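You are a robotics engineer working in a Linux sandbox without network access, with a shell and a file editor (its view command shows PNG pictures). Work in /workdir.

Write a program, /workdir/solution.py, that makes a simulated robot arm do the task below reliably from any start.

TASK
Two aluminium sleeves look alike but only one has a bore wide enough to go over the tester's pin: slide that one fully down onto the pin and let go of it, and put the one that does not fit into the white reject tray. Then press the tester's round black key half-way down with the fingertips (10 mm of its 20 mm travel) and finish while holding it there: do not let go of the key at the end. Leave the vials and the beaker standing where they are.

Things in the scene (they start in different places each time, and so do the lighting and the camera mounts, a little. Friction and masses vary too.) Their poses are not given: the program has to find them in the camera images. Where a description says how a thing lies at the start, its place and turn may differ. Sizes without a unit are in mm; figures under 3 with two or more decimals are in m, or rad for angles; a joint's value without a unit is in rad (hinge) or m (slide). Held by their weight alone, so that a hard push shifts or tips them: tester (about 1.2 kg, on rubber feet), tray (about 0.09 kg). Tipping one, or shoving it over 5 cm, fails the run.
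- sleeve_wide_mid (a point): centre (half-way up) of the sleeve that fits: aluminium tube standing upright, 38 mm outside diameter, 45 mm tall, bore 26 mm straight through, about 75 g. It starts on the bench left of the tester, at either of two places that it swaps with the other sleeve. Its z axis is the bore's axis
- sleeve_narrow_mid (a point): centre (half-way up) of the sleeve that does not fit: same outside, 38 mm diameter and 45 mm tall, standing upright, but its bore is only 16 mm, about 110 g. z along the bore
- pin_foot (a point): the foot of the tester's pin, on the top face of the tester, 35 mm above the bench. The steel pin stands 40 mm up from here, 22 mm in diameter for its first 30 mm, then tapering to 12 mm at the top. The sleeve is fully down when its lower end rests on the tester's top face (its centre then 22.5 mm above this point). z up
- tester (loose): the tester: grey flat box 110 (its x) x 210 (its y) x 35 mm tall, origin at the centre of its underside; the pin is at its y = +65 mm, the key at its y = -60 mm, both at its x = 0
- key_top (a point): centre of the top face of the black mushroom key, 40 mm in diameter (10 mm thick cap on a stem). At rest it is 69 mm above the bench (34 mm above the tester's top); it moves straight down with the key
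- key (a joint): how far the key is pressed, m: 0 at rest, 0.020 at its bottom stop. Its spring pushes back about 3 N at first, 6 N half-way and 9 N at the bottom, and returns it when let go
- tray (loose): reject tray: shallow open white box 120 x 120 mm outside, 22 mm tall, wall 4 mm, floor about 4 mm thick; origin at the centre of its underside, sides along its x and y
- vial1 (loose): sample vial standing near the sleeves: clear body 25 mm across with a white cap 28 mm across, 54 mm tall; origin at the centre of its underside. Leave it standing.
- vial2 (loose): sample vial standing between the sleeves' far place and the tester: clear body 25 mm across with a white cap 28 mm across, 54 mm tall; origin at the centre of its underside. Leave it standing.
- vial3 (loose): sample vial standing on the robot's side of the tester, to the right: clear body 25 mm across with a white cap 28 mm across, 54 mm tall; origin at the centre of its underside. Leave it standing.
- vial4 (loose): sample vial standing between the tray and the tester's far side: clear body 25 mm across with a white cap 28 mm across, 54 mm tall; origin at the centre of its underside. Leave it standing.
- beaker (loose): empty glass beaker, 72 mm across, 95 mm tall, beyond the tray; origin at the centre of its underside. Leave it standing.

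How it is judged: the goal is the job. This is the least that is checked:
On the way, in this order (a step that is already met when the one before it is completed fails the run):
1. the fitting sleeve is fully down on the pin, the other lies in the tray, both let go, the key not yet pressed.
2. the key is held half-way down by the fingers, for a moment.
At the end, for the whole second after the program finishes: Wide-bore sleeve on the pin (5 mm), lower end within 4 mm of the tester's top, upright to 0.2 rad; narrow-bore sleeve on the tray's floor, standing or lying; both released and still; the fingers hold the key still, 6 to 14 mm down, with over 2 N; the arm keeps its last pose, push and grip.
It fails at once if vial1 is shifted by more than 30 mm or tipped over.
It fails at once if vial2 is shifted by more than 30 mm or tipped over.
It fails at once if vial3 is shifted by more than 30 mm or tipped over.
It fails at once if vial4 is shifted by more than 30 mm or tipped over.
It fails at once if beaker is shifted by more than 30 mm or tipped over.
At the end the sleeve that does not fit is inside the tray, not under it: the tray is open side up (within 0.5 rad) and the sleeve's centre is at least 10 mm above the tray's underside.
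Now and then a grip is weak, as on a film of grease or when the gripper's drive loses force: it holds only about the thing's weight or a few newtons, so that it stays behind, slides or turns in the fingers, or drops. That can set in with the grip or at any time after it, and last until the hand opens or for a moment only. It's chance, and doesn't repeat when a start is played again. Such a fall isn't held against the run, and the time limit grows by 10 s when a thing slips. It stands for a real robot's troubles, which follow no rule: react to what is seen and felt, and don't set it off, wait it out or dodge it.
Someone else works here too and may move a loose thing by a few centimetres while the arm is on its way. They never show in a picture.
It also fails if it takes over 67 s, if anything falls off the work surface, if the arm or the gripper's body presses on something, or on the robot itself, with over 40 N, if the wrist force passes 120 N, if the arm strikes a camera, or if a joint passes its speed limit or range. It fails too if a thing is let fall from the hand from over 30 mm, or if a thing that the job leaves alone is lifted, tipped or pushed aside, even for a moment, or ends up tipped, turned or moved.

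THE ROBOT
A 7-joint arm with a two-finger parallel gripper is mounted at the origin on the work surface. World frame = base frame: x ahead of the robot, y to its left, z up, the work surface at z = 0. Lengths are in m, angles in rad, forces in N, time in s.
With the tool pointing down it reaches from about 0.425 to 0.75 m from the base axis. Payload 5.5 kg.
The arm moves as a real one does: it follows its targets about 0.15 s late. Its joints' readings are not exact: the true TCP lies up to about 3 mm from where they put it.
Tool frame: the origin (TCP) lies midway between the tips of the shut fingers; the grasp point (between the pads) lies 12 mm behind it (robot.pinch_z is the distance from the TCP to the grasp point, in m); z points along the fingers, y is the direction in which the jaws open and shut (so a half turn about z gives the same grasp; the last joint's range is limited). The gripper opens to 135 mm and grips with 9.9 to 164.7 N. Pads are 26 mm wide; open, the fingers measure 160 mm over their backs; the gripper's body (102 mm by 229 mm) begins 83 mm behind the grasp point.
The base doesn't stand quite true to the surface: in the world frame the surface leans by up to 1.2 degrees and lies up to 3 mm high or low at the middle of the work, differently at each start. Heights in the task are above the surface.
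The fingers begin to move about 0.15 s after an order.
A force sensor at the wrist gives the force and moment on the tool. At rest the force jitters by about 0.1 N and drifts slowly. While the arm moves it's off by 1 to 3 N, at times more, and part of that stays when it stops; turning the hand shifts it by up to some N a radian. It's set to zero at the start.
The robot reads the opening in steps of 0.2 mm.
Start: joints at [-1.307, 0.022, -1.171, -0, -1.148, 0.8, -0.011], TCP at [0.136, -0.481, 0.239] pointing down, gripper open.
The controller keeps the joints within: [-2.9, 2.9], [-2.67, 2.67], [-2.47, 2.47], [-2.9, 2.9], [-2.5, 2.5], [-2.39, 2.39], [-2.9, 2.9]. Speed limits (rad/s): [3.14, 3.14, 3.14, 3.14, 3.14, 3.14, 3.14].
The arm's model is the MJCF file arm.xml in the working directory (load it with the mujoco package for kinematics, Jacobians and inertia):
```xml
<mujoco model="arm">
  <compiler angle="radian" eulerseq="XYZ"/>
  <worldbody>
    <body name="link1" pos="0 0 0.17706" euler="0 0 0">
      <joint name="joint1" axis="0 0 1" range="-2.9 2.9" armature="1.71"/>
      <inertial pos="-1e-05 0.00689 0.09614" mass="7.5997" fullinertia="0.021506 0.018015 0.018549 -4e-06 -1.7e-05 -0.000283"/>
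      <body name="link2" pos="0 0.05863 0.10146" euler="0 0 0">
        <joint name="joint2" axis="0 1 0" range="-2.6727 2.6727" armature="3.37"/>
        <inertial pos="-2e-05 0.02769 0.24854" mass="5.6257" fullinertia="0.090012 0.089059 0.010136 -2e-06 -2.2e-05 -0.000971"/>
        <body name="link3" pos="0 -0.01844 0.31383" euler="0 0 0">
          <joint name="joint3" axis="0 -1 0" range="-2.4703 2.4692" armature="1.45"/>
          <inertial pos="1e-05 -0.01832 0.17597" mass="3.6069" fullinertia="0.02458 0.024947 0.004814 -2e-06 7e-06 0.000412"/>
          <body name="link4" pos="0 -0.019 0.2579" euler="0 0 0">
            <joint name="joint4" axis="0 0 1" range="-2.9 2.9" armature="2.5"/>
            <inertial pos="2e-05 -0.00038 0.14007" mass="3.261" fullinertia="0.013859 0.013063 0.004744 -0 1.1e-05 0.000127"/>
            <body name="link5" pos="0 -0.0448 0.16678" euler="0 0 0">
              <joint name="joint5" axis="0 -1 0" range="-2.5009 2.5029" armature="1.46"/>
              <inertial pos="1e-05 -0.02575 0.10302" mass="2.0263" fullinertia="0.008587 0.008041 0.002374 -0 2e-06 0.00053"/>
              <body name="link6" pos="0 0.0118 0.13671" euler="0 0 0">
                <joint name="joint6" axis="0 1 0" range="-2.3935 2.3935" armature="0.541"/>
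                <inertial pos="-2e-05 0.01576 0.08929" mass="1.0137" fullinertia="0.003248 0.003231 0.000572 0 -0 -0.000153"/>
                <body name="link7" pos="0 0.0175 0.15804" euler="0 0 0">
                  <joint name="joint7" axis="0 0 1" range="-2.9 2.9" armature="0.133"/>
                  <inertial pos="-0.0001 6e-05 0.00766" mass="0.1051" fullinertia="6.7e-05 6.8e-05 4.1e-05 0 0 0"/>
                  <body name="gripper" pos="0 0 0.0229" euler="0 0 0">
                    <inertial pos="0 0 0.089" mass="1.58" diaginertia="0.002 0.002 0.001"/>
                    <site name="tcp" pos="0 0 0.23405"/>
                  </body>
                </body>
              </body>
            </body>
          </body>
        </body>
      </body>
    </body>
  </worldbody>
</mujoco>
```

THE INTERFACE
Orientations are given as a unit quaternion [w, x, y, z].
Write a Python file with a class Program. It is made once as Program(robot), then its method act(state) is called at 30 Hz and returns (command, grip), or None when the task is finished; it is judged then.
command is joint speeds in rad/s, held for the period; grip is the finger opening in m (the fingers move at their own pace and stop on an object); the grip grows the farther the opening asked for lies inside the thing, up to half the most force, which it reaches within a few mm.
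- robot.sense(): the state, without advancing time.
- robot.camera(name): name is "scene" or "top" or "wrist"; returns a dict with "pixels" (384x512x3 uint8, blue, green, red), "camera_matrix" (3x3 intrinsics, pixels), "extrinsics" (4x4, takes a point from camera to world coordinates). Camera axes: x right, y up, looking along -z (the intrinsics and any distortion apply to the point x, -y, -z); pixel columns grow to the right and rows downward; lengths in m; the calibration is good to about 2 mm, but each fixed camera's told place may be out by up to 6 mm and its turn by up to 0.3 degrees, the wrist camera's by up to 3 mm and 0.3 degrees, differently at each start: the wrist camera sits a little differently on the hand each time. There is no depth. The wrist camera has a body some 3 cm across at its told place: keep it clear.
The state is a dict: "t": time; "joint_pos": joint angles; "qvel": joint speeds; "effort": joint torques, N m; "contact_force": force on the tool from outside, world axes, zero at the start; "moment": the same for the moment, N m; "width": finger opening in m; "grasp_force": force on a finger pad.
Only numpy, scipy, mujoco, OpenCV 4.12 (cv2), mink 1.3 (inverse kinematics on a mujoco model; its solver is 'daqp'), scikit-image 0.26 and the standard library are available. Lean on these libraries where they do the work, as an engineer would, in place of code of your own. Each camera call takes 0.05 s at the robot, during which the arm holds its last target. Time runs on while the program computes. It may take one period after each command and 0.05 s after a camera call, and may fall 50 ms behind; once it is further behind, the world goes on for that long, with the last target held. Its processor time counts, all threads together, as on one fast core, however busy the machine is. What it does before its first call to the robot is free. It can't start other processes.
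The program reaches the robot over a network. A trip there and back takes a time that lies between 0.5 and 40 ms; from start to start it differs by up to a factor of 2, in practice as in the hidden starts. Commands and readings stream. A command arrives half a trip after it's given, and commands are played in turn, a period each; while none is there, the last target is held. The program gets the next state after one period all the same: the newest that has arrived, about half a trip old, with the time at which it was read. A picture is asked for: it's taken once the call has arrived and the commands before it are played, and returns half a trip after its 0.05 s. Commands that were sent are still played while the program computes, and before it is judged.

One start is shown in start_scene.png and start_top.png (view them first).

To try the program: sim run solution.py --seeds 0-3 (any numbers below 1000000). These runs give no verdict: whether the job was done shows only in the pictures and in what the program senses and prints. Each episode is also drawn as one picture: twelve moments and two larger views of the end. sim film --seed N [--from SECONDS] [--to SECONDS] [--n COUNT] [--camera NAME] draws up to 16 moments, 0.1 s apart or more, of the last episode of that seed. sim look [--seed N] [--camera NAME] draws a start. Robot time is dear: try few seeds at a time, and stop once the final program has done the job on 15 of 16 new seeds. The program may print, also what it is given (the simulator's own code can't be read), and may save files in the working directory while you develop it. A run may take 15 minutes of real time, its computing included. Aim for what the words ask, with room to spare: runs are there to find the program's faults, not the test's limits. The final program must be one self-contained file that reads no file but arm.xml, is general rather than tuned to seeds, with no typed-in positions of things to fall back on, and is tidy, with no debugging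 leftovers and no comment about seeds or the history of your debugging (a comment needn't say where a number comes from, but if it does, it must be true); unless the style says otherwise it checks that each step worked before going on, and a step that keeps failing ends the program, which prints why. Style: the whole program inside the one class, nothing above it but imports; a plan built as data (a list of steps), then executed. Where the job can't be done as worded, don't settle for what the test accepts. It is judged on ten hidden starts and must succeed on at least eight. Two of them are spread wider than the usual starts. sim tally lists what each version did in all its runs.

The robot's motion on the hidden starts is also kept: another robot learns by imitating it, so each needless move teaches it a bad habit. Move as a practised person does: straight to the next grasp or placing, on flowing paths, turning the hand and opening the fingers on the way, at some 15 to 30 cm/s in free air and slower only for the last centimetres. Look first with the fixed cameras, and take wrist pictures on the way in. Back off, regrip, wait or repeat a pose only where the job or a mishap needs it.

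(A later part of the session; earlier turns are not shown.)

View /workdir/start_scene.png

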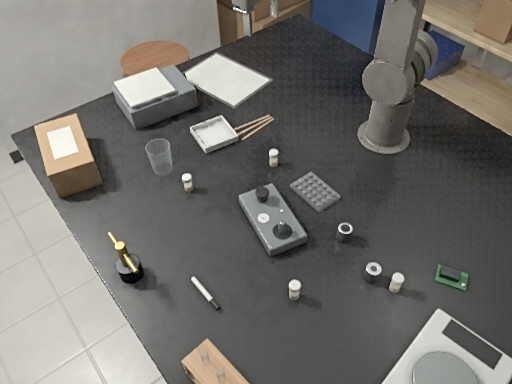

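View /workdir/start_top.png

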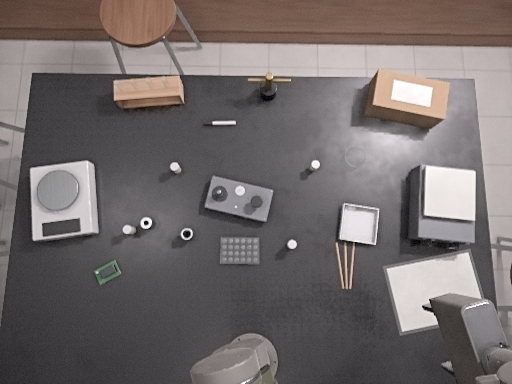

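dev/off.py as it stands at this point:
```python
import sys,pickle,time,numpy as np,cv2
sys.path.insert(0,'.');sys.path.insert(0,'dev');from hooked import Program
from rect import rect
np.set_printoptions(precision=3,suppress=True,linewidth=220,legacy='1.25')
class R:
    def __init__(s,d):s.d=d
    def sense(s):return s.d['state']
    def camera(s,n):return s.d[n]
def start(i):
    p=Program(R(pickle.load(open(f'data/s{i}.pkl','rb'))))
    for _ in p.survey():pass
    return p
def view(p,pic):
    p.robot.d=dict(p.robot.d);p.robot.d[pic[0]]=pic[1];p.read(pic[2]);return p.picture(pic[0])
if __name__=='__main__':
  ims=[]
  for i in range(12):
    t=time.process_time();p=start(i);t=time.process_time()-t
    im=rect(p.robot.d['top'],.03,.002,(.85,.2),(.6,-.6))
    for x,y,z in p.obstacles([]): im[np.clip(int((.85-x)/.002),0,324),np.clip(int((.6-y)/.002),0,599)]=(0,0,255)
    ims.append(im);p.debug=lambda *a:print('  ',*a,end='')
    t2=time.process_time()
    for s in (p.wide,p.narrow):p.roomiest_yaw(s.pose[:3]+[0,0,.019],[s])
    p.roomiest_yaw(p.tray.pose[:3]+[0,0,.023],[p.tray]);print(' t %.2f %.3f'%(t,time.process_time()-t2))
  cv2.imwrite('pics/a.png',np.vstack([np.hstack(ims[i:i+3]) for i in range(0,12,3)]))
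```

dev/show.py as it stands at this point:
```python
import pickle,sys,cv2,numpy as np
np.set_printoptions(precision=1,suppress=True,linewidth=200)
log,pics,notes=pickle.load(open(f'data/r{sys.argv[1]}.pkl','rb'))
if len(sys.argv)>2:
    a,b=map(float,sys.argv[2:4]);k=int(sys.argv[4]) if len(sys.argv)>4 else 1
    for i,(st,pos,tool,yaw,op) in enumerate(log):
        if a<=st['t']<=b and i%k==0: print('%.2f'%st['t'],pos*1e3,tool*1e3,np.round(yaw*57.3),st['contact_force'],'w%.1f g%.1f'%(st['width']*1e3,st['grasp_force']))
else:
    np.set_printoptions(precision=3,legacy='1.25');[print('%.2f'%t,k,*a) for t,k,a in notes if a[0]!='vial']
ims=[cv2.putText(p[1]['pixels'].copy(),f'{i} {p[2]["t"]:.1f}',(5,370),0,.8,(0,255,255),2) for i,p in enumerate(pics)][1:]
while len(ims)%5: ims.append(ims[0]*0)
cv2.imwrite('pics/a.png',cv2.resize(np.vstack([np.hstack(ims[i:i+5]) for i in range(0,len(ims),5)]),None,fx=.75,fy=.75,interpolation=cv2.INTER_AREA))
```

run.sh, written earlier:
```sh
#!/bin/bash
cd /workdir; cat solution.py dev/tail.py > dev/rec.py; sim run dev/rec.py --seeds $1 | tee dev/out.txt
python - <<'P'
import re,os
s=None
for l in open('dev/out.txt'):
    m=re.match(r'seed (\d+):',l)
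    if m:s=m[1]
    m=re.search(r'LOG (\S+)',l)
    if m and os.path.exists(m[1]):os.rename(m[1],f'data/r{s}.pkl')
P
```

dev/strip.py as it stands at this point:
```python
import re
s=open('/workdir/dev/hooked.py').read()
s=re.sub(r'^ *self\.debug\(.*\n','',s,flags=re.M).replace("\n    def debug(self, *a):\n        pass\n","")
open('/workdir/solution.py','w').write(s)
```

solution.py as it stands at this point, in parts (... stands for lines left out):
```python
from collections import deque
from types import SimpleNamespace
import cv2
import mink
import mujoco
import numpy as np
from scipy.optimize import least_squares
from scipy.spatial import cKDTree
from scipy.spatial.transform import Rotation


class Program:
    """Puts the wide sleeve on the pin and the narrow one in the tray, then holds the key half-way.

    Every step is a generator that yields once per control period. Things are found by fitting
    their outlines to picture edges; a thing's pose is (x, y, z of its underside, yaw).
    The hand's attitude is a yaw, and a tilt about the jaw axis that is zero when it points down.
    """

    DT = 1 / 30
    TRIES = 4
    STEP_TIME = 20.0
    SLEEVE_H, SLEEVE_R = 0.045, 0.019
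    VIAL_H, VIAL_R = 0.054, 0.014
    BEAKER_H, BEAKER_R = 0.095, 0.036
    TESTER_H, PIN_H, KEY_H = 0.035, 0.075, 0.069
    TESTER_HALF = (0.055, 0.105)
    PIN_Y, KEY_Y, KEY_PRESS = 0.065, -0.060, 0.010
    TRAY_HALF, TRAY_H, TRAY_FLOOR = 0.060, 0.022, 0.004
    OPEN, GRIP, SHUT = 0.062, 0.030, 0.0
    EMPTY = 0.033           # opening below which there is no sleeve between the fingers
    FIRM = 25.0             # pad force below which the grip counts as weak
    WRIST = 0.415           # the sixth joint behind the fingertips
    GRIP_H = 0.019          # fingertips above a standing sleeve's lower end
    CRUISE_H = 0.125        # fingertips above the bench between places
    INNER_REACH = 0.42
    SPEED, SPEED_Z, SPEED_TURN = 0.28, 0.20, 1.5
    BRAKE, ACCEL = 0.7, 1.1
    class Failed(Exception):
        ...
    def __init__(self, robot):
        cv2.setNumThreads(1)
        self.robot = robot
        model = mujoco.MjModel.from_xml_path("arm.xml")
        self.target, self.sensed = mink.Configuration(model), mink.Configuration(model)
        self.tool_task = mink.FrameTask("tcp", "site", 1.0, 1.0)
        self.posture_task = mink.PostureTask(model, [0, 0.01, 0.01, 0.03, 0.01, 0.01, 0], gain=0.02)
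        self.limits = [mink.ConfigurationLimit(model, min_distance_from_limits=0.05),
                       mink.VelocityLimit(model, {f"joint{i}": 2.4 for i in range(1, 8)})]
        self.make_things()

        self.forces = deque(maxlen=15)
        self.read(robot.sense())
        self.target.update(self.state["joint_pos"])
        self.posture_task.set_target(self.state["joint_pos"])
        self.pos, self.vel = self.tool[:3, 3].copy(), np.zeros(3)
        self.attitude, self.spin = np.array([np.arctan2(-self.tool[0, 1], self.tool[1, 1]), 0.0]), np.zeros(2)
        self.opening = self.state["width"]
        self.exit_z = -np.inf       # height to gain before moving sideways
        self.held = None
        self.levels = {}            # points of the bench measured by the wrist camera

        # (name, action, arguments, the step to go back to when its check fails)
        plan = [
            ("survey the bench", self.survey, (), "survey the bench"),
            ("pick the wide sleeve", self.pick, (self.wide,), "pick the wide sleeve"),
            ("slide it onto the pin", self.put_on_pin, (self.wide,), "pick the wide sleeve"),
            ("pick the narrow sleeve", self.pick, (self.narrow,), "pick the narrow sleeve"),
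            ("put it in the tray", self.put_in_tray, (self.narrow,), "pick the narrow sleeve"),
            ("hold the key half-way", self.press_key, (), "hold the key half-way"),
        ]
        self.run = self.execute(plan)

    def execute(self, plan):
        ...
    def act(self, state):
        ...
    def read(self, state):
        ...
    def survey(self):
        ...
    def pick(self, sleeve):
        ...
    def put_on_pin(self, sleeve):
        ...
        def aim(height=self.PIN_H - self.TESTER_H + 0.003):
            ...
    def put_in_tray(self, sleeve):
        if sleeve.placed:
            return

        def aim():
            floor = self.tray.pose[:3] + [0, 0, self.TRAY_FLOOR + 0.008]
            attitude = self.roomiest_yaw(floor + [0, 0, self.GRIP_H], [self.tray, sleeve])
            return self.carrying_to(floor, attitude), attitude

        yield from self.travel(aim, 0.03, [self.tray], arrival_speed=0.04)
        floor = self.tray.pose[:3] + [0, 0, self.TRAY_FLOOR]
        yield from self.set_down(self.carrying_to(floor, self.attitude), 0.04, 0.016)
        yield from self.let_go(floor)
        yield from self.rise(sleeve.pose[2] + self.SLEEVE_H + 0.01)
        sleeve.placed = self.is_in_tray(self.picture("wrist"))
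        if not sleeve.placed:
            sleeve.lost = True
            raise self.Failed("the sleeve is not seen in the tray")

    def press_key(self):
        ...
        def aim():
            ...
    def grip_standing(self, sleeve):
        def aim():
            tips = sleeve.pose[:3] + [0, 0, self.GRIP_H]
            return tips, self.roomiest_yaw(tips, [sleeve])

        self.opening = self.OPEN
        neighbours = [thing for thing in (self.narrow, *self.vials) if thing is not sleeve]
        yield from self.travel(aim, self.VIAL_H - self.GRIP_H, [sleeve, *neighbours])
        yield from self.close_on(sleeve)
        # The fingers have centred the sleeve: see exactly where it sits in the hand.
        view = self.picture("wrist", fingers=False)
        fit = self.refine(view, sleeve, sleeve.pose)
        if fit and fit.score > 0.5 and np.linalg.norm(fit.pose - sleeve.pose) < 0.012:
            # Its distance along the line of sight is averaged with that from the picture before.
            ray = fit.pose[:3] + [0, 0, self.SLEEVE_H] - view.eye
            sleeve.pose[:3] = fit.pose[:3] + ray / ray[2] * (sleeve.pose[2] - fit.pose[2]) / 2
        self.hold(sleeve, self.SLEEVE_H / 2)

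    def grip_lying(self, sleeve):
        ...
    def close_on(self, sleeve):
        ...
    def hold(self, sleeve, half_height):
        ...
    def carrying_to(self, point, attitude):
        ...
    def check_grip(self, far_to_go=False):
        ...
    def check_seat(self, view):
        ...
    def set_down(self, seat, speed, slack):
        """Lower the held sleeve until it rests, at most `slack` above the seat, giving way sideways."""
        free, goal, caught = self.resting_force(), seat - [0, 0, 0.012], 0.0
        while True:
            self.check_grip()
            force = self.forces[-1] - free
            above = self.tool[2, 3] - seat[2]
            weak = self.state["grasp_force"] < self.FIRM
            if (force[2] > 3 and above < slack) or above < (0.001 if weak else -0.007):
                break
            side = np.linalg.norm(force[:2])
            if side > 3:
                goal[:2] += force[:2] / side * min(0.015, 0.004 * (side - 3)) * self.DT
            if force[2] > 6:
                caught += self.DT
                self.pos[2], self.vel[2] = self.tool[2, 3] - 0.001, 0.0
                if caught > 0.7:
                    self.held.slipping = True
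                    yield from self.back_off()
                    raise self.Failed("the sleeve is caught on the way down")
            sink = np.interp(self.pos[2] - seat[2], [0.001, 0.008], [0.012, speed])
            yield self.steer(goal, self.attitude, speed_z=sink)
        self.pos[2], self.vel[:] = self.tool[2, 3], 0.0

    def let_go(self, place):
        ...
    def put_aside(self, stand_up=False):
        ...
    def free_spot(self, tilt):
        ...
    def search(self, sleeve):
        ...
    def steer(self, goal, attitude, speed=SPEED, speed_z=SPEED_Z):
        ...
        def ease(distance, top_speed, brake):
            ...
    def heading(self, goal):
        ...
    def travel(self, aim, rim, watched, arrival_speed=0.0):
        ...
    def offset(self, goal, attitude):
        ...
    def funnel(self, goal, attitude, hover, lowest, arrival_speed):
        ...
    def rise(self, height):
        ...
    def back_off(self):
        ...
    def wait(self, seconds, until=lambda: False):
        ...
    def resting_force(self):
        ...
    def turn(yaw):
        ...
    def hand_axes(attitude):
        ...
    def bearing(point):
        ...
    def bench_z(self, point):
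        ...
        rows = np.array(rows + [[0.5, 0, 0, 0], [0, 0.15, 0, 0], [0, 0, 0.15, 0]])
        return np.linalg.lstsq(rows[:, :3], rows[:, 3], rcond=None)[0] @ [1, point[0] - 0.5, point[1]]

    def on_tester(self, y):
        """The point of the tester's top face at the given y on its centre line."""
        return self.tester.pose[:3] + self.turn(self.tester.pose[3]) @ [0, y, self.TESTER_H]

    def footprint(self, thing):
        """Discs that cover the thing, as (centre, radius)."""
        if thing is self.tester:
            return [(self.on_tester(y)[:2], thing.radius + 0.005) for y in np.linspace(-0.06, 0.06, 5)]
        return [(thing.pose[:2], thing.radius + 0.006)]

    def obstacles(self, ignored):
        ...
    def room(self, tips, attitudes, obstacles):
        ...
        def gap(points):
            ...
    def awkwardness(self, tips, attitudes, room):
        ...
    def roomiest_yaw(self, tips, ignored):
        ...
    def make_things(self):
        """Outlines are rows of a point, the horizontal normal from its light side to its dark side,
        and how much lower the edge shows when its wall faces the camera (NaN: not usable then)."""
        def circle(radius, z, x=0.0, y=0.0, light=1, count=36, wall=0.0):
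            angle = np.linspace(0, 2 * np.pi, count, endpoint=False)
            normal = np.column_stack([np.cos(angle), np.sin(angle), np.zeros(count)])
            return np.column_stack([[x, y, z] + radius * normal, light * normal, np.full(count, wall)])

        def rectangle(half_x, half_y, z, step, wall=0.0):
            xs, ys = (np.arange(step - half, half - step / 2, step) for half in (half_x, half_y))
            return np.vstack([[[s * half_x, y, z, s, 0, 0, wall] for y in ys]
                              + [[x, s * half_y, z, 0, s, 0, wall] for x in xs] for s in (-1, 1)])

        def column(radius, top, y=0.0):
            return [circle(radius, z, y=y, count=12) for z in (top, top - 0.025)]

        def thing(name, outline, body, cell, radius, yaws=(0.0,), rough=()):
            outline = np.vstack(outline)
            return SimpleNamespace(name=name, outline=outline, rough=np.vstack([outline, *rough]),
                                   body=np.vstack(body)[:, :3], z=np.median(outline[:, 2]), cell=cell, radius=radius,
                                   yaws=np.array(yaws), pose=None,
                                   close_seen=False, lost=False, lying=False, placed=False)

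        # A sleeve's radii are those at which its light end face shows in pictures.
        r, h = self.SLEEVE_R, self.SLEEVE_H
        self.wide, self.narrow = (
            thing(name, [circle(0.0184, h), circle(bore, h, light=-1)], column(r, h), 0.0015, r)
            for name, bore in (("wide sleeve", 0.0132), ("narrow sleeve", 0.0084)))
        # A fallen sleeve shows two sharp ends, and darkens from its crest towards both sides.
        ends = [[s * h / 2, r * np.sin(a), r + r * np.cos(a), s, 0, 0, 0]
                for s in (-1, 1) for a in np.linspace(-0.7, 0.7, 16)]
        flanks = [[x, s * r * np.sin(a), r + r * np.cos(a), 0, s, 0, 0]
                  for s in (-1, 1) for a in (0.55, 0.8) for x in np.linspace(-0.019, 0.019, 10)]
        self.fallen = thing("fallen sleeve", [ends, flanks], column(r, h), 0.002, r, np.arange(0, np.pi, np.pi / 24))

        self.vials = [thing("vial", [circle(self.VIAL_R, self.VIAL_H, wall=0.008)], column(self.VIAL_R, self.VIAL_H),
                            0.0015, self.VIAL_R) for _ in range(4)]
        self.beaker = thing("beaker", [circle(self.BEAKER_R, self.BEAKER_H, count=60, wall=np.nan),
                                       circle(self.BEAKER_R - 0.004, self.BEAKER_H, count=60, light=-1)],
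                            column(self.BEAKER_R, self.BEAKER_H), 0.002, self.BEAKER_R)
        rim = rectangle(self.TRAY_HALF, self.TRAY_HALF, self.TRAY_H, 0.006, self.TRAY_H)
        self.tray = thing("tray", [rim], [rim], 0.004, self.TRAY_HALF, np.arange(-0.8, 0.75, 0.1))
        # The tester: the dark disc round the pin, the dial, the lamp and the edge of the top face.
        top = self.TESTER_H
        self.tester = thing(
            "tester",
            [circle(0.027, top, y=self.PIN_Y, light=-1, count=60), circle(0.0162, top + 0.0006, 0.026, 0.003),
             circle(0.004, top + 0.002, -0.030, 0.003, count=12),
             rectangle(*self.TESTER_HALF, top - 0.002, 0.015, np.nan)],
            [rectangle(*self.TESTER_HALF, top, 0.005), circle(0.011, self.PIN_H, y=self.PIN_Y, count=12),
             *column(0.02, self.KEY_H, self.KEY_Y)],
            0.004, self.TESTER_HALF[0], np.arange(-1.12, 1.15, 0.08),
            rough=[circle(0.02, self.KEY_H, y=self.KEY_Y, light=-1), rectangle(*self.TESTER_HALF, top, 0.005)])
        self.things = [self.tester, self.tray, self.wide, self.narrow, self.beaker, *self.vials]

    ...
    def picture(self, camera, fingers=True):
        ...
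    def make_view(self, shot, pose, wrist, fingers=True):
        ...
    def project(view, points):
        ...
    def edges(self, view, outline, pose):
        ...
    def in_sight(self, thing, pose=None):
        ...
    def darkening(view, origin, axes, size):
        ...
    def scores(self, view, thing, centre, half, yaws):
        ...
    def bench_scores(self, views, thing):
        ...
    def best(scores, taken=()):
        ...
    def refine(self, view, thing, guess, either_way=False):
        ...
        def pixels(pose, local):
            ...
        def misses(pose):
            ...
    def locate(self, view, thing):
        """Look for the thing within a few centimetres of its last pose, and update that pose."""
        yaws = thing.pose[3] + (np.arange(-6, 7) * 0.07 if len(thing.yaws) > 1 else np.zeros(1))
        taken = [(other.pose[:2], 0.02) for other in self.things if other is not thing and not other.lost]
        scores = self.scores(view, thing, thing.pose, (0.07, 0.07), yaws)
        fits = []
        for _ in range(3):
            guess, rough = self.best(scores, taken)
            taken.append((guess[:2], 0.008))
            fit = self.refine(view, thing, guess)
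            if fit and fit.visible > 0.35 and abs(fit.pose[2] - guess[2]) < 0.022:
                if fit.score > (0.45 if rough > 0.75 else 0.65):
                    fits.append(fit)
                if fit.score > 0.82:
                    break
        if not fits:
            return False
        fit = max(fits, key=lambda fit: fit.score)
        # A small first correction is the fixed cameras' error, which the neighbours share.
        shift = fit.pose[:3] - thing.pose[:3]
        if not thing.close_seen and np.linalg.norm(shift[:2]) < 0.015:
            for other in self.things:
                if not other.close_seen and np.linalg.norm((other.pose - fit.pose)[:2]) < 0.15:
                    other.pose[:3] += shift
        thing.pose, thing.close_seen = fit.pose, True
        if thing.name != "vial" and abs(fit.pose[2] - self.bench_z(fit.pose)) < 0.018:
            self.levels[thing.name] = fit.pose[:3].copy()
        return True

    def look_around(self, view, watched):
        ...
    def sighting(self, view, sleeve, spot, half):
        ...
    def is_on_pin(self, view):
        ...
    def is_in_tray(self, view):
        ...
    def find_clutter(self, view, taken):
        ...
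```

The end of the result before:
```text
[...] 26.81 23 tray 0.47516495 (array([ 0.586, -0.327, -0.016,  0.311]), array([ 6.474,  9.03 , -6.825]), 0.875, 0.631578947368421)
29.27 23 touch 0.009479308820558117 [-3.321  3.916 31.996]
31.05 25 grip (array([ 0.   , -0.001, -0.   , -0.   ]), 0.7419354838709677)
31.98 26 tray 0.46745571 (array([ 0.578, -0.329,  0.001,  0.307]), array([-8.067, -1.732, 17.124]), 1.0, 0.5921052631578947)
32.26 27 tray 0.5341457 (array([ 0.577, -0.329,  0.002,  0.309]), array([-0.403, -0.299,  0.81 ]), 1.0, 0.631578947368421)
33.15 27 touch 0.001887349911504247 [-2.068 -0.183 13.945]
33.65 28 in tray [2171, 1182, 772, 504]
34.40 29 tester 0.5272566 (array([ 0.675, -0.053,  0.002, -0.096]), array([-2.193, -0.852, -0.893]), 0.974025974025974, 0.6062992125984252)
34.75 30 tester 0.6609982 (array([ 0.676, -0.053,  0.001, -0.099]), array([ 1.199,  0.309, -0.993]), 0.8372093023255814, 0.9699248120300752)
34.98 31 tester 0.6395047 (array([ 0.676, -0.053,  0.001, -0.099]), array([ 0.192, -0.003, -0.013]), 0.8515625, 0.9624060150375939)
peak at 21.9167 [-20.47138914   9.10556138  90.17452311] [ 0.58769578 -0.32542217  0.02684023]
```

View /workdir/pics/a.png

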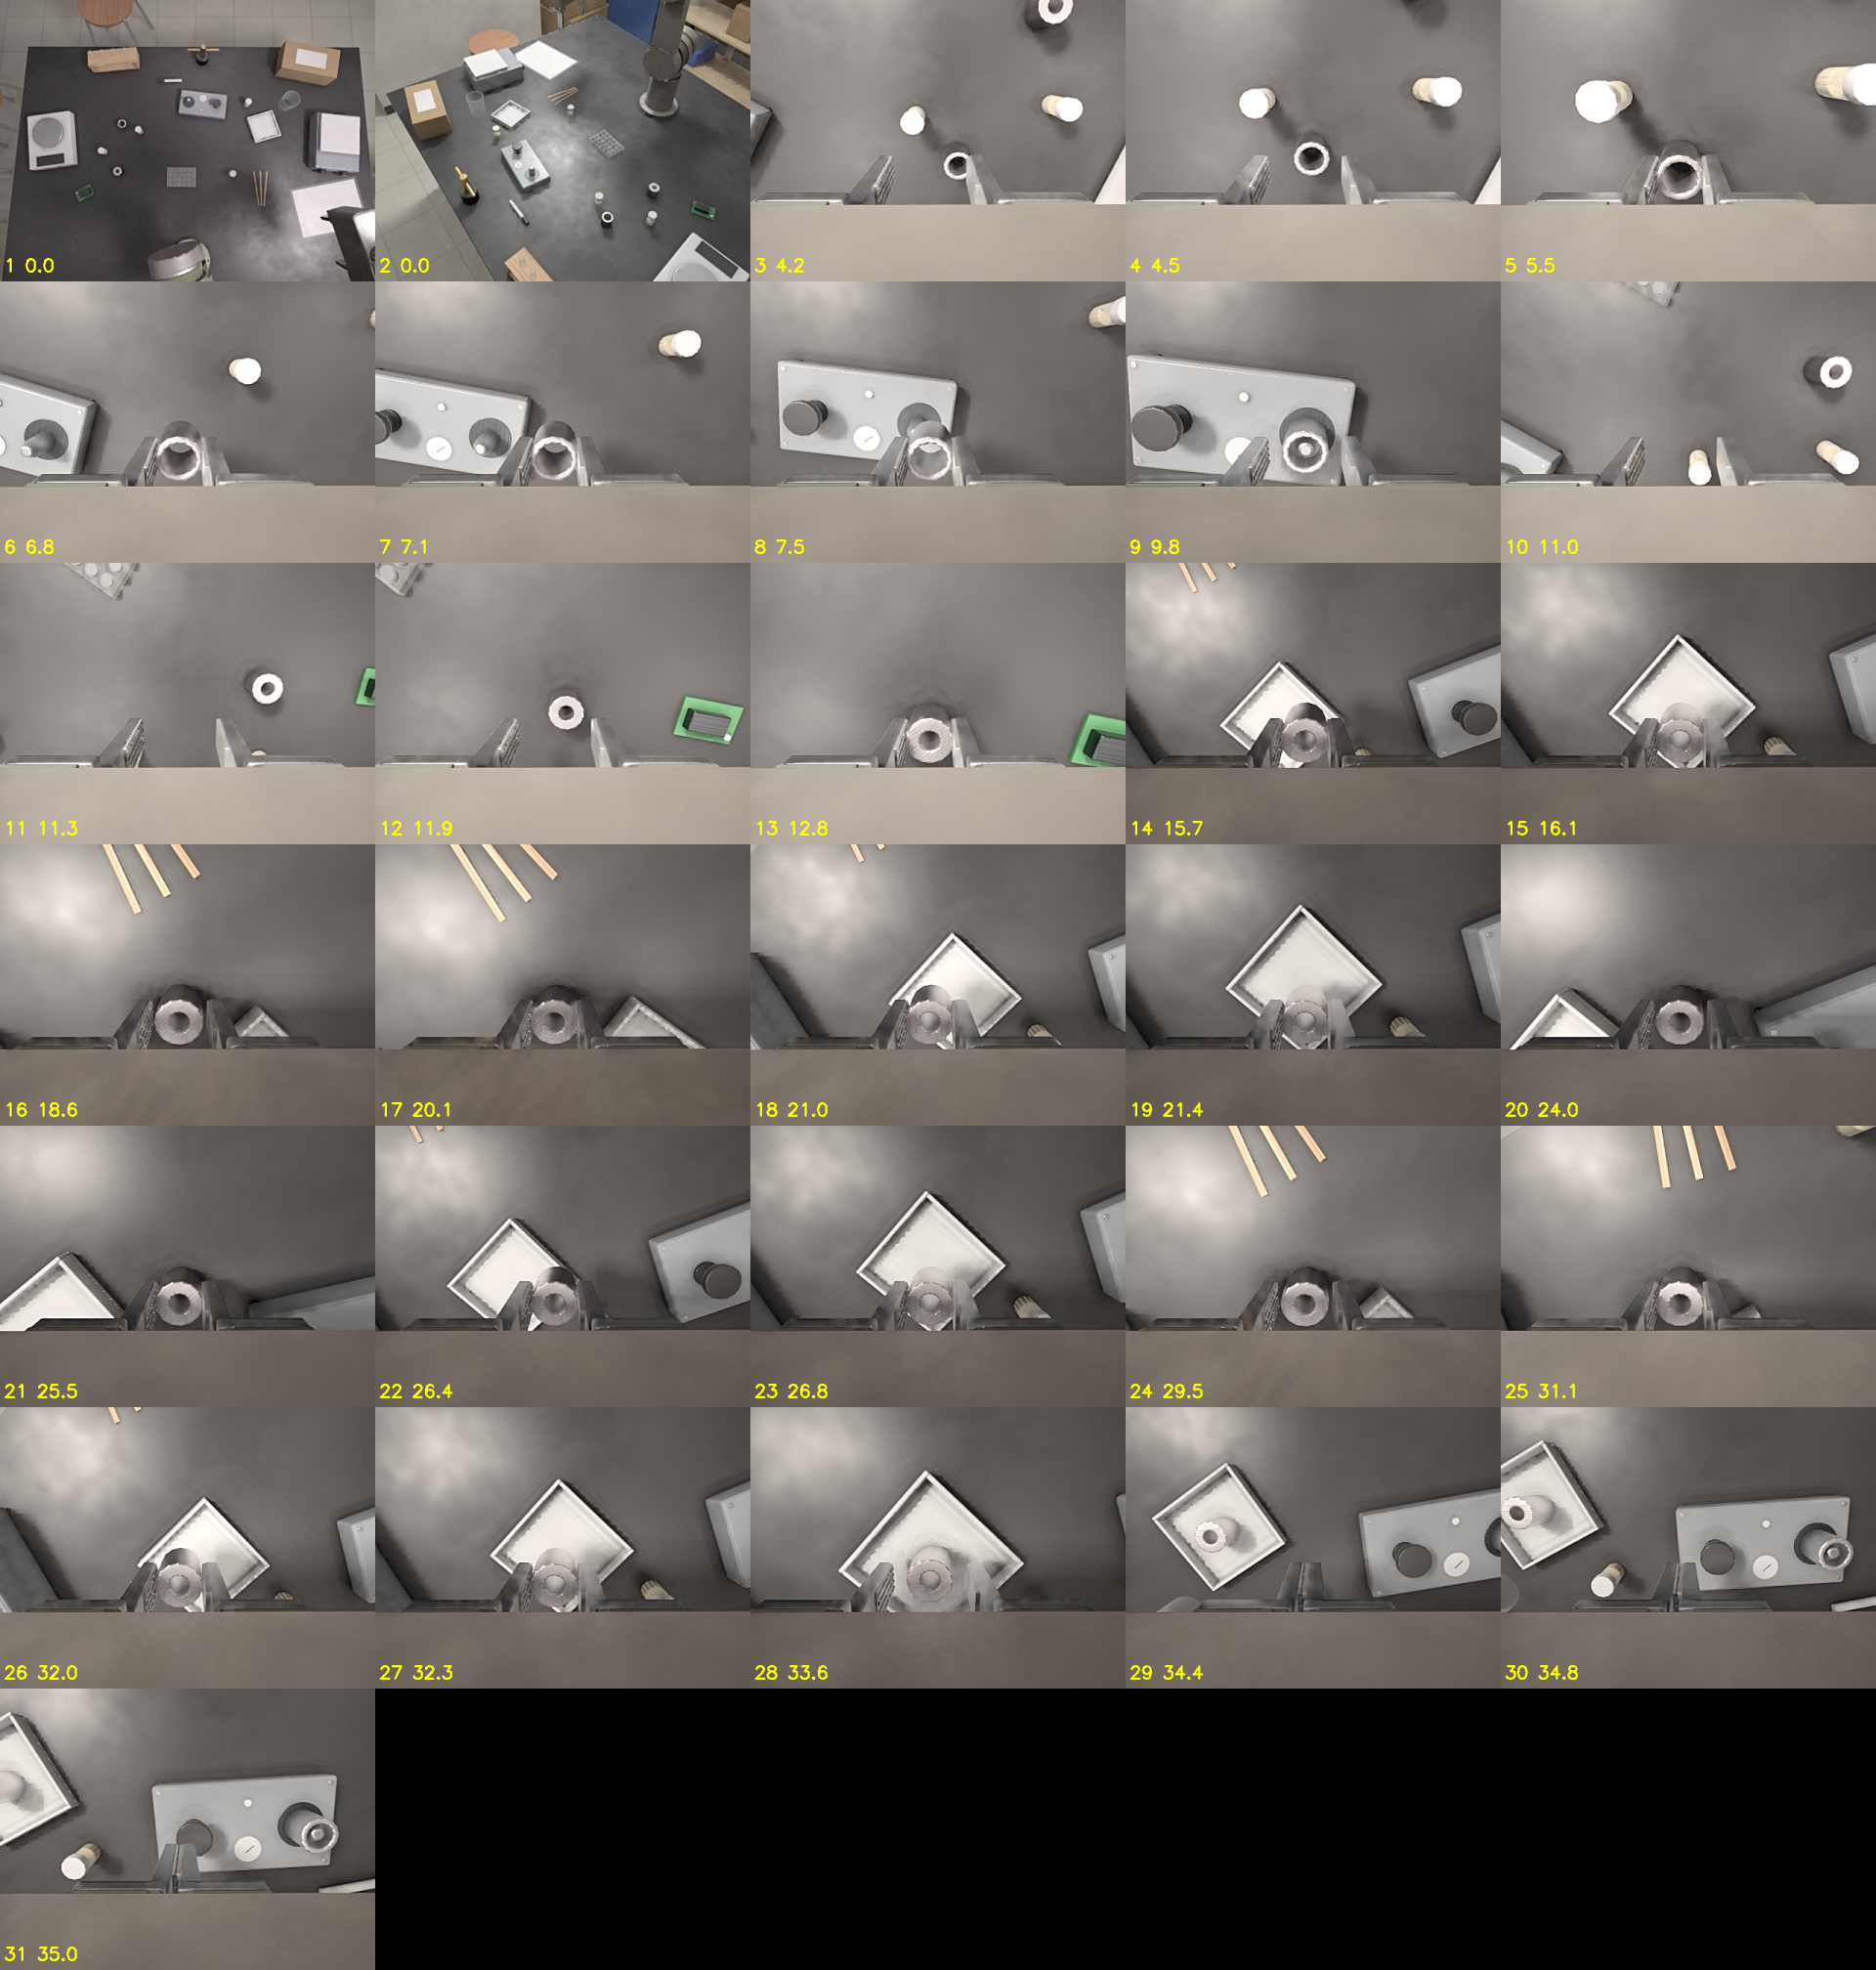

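```bash
cd /workdir; python - <<'E'
s=open('dev/hooked.py').read()
def r(a,b):
    global s
    assert a in s,a
    s=s.replace(a,b)
r('''        rim = rectangle(self.TRAY_HALF, self.TRAY_HALF, self.TRAY_H, 0.006, self.TRAY_H)
        self.tray = thing("tray", [rim], [rim], 0.004, self.TRAY_HALF, np.arange(-0.8, 0.75, 0.1))
''','''        # The tray's rim is a light line between its two shaded walls.
        outer, inner = (rectangle(half, half, self.TRAY_H, 0.006, light=light)
                        for half, light in ((self.TRAY_HALF, 1), (self.TRAY_HALF - 0.004, -1)))
        self.tray = thing("tray", [outer, inner], [outer], 0.004, self.TRAY_HALF, np.arange(-0.8, 0.75, 0.1))
        self.tray.rough = rectangle(self.TRAY_HALF, self.TRAY_HALF, self.TRAY_H, 0.006, wall=self.TRAY_H / 2)
''')
r('''def rectangle(half_x, half_y, z, step, wall=0.0):''','''def rectangle(half_x, half_y, z, step, wall=0.0, light=1):''')
r("z, s, 0, 0, wall] for y in ys]","z, s * light, 0, 0, wall] for y in ys]");r("z, 0, s, 0, wall] for x in xs]","z, 0, s * light, 0, wall] for x in xs]")
r('''            # Its distance along the line of sight is averaged with that from the picture before.
''','''            # Part of the rim is hidden now, so the height from the picture before is kept.
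''');r("(sleeve.pose[2] - fit.pose[2]) / 2","(sleeve.pose[2] - fit.pose[2])")
open('dev/hooked.py','w').write(s)
E
cat > dev/off5.py <<'E'
import sys,glob;sys.path.insert(0,'dev')
from off import *
from types import SimpleNamespace as NS
E=[]
for f in sorted(glob.glob('data/r[0-9i]*.pkl')):
    log,pics,notes=pickle.load(open(f,'rb'))
    p=Program(R({'state':log[0][0],**{q[0]:q[1] for q in pics[:3]}}))
    for _ in p.survey():pass
    t=[n[0] for n in notes if n[2][0]=='touch'][-1];z=[l[2][2] for l in log if l[0]['t']==t][0]-.023
    ks=sorted({n[1] for n in notes if n[2][0]=='tray' and n[0]>12 and pics[n[1]][3]})
    for n in notes:
        if n[0]<pics[ks[0]][2]['t'] and n[2][0] in('tester','wide sleeve','narrow sleeve') and n[2][2] and n[2][2][2]>.8 and abs(n[2][2][0][2])<.02 and f!='data/ri7.pkl' and int(f.strip('data/ri.pkl'))>13: p.levels[n[2][0]]=n[2][2][0][:3]
    print(f,'z %.1f plane err %.1f'%(z*1e3,(p.bench_z(p.tray.pose)-z)*1e3),end=' ')
    for k in ks:
        p.held=NS();v=view(p,pics[k]);last=[];p.debug=lambda *a:last.append(a[2] and round(a[2][2],2));ok=p.locate(v,p.tray)
        print('|',((p.tray.pose[:3]-[0,0,z])*1e3).round() if ok else 'MISS',last,end='')
    print()
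E
python dev/off5.py
```

```text
data/r10.pkl z -2.9 plane err 2.9 | [ 530. -271.   -0.] [0.96]| [ 528. -271.   -1.] [1.0]| [ 527. -271.   -0.] [0.97]
data/r101.pkl z 4.1 plane err 0.8 | [ 578. -329.   -2.] [0.99]| [ 577. -329.   -3.] [0.99]| [ 576. -329.    0.] [0.89]| [ 578. -329.   -2.] [0.97]| [ 578. -328.   -1.] [0.97]| [ 578. -329.   -3.] [0.98]| [ 576. -329.    1.] [0.85]| [ 577. -329.   -2.] [0.98]
data/r102.pkl z -9.5 plane err 1.4 | [ 582. -343.   -2.] [1.0]| [ 581. -342.   -1.] [1.0]| [ 581. -342.   -0.] [0.9]
data/r104.pkl z -3.5 plane err 1.3 | [ 473. -309.   -1.] [1.0]| [ 472. -309.   -1.] [1.0]| [ 471. -309.   -0.] [1.0]| [ 481. -309.   -1.] [0.31, 0.85]| [ 471. -309.   -0.] [1.0]| [ 472. -309.   -1.] [1.0]| [ 472. -309.   -1.] [1.0]| [ 471. -309.   -0.] [1.0]
data/r11.pkl z -3.0 plane err 3.0 | [ 473. -380.    9.] [0.65, 0.63, 0.3]| [ 473. -386.    4.] [0.73, 0.4, 0.44]| [ 473. -386.   -1.] [0.97]
data/r12.pkl z 6.2 plane err -6.2 | [ 451. -328.    1.] [0.95]| [ 451. -328.    0.] [0.97]| [ 450. -329.   -2.] [0.92]
data/r13.pkl z -1.0 plane err 1.0 | [ 396. -196.    1.] [0.8, 1.0]| [ 396. -190.   11.] [0.89]| [ 404. -198.    2.] [0.71, 0.74, 0.69]
data/r8.pkl z -1.6 plane err 1.6 | [ 477. -316.    3.] [0.96]| [ 476. -316.    1.] [0.97]
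data/r9.pkl z -1.1 plane err 1.1 | [ 529. -242.    8.] [0.81, 0.79, 0.54]| [ 529. -245.    1.] [1.0]
data/ri14.pkl z -3.4 plane err 5.2 | [ 455. -296.    8.] [0.97]| [ 453. -298.    7.] [0.99]| [ 453. -298.    5.] [0.98]
data/ri15.pkl z -16.8 plane err 11.7 | MISS [0.45, 0.38, 0.42]| [ 444. -404.   16.] [0.73, 0.27, 0.25]| [ 444. -405.    7.] [0.98]
data/ri16.pkl z 9.0 plane err -1.2 | [ 489. -363.   -9.] [0.87]| [ 488. -360.   -1.] [0.99]| [ 487. -360.   -3.] [0.91]| [ 487. -360.   -3.] [1.0]
data/ri17.pkl z -2.7 plane err -0.1 | [ 516. -367.   -2.] [0.98]| [ 515. -367.   -4.] [0.99]| [ 515. -366.   -1.] [0.98]
data/ri18.pkl z 1.8 plane err 1.7 | [ 542. -355.    1.] [0.91]| [ 541. -355.   -1.] [1.0]
data/ri19.pkl z -3.7 plane err 1.1 | [ 547. -296.    2.] [0.73, 0.21, 0.1]| [ 547. -296.   -0.] [0.8, 0.6, None]
data/ri7.pkl z -3.4 plane err 3.4 | [ 555. -267.    6.] [0.87]| [ 555. -270.    0.] [0.93]
```

```bash
cd /workdir; python - <<'E'
s=open('dev/hooked.py').read()
def r(a,b):
    global s
    assert a in s,a
    s=s.replace(a,b)
r('''            floor = self.tray.pose[:3] + [0, 0, self.TRAY_FLOOR + 0.008]
''','''            floor = self.tray_floor() + [0, 0, 0.008]
''')
r('''        floor = self.tray.pose[:3] + [0, 0, self.TRAY_FLOOR]
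        yield from self.set_down(self.carrying_to(floor, self.attitude), 0.04, 0.016)
        yield from self.let_go(floor)
''','''        yield from self.set_down(self.carrying_to(self.tray_floor(), self.attitude), 0.04, 0.016)
        yield from self.let_go(self.tray_floor())
''')
r('''    def footprint(''','''    def tray_floor(self):
        """The middle of the tray's floor, taken as no lower than the bench's plane allows."""
        x, y, z = self.tray.pose[:3]
        return np.array([x, y, max(z, self.bench_z((x, y)) - 0.003) + self.TRAY_FLOOR])

    def footprint(''')
r('if thing.name != "vial" and abs','if thing.name not in ("vial", "tray") and abs')
r("fit.score > 0.82","fit.score > 0.9")
r("seat - [0, 0, 0.012], 0.0","seat - [0, 0, 0.016], 0.0");r("weak else -0.007","weak else -0.010")
r('''        self.tray = thing("tray", [outer, inner], [outer], 0.004, self.TRAY_HALF, np.arange(-0.8, 0.75, 0.1))
        self.tray.rough = rectangle(self.TRAY_HALF, self.TRAY_HALF, self.TRAY_H, 0.006, wall=self.TRAY_H / 2)
''','''        self.tray = thing("tray", [outer, inner], [outer], 0.004, self.TRAY_HALF, np.arange(-0.8, 0.75, 0.1),
                          [rectangle(self.TRAY_HALF, self.TRAY_HALF, self.TRAY_H, 0.006, wall=self.TRAY_H / 2)])
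''')
r("rough=np.vstack([outline, *rough]),","rough=np.vstack(rough or [outline]),")
i=s.index("        self.tester = thing(");j=s.index("        self.things = [")
s=s[:i]+'''        outline = [circle(0.027, top, y=self.PIN_Y, light=-1, count=60), circle(0.0162, top + 0.0006, 0.026, 0.003),
                   circle(0.004, top + 0.002, -0.030, 0.003, count=12),
                   rectangle(*self.TESTER_HALF, top - 0.002, 0.015, wall=np.nan)]
        edge = rectangle(*self.TESTER_HALF, top, 0.005)
        body = [edge, circle(0.011, self.PIN_H, y=self.PIN_Y, count=12), *column(0.02, self.KEY_H, self.KEY_Y)]
        self.tester = thing("tester", outline, body, 0.004, self.TESTER_HALF[0], np.arange(-1.12, 1.15, 0.08),
                            [*outline, edge, circle(0.02, self.KEY_H, y=self.KEY_Y, light=-1)])
'''+s[j:]
r('''(NaN: not usable then)."""''','''(NaN: not usable then).

        `rough` is the outline searched for on a grid of `cell`; `body` is what the hand must miss.
        """''')
r('''        """Outlines are rows of a point, the horizontal normal from its light side to its dark side,
        and how much''','''        """Outlines are rows of a point, the horizontal normal from its light side to its dark side,
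        and how much''')
open('dev/hooked.py','w').write(s)
E
python dev/strip.py; awk 'length>120' solution.py
python - <<'E'
import sys;sys.path.insert(0,'dev')
from off import *
for i in range(14):
    p=start(i);vs=[p.picture('top'),p.picture('scene')];sc=p.bench_scores(vs,p.tray);a=p.best(sc,p.footprint(p.tester));print(a,p.best(sc,[(a[0][:2],.03)]+p.footprint(p.tester))[1])
E
dev/run.sh 101; dev/run.sh 104; for s in 101 104; do python dev/show.py $s | grep -E "touch"; done
```

```text
(array([ 0.544, -0.348,  0.   ,  0.1  ]), 0.8793113) 0.6113862
(array([ 0.512, -0.272,  0.   , -0.   ]), 0.88039005) 0.62588036
(array([ 0.436, -0.184,  0.   , -0.3  ]), 0.8974602) 0.61694854
(array([ 0.444, -0.352,  0.   , -0.2  ]), 0.8811582) 0.6492495
(array([ 0.548, -0.32 ,  0.   , -0.2  ]), 0.9142897) 0.66527504
(array([ 0.448, -0.28 ,  0.   , -0.3  ]), 0.88473725) 0.62092257
(array([ 0.56 , -0.408,  0.   , -0.1  ]), 0.90446484) 0.6517216
(array([ 0.552, -0.268,  0.   ,  0.2  ]), 0.9000231) 0.6242888
(array([ 0.476, -0.316,  0.   , -0.1  ]), 0.8822291) 0.6097849
(array([ 0.532, -0.24 ,  0.   ,  0.2  ]), 0.8820919) 0.6146886
(array([ 0.524, -0.264,  0.   ,  0.2  ]), 0.88696265) 0.6282114
(array([ 0.46 , -0.384,  0.   , -0.1  ]), 0.90376365) 0.61735
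(array([ 0.452, -0.328,  0.   , -0.2  ]), 0.8573294) 0.5937065
(array([ 0.396, -0.192,  0.   , -0.2  ]), 0.8590094) 0.6299201
seed 101: ran (21.42 s, 0.62 s of it while the program computed)
  peaks (forces smoothed over 0.04 s; joint_speed as a share of its limit): {'wrist_N': 10.37, 'joint_speed': 0.21}
  printed:
    Done after 20.1 s.
    LOG data/run_14855312_2233.pkl
seed 101 drawn, picture: /workdir/pics/film_54_101.png
1 run
seed 104: ran (21.67 s, 0.61 s of it while the program computed)
  peaks (forces smoothed over 0.04 s; joint_speed as a share of its limit): {'wrist_N': 19.59, 'joint_speed': 0.35}
  printed:
    11.3 s: could not put it in the tray: the grip has gone weak
    Done after 20.4 s.
    LOG data/run_14880352_3466.pkl
seed 104 drawn, picture: /workdir/pics/film_55_104.png
1 run
9.13 8 touch -0.00152243253500247 [-1.972  0.67   9.624]
17.01 15 touch -0.0006002854803028104 [-0.568  0.576  3.324]
8.62 8 touch 0.0009105080075874211 [-1.723  0.077  9.244]
11.34 13 touch 0.0009269155658513557 [ 0.155 -0.099 -0.36 ]
16.71 18 touch 0.004743206622618675 [ 1.206  2.842 26.206]
```

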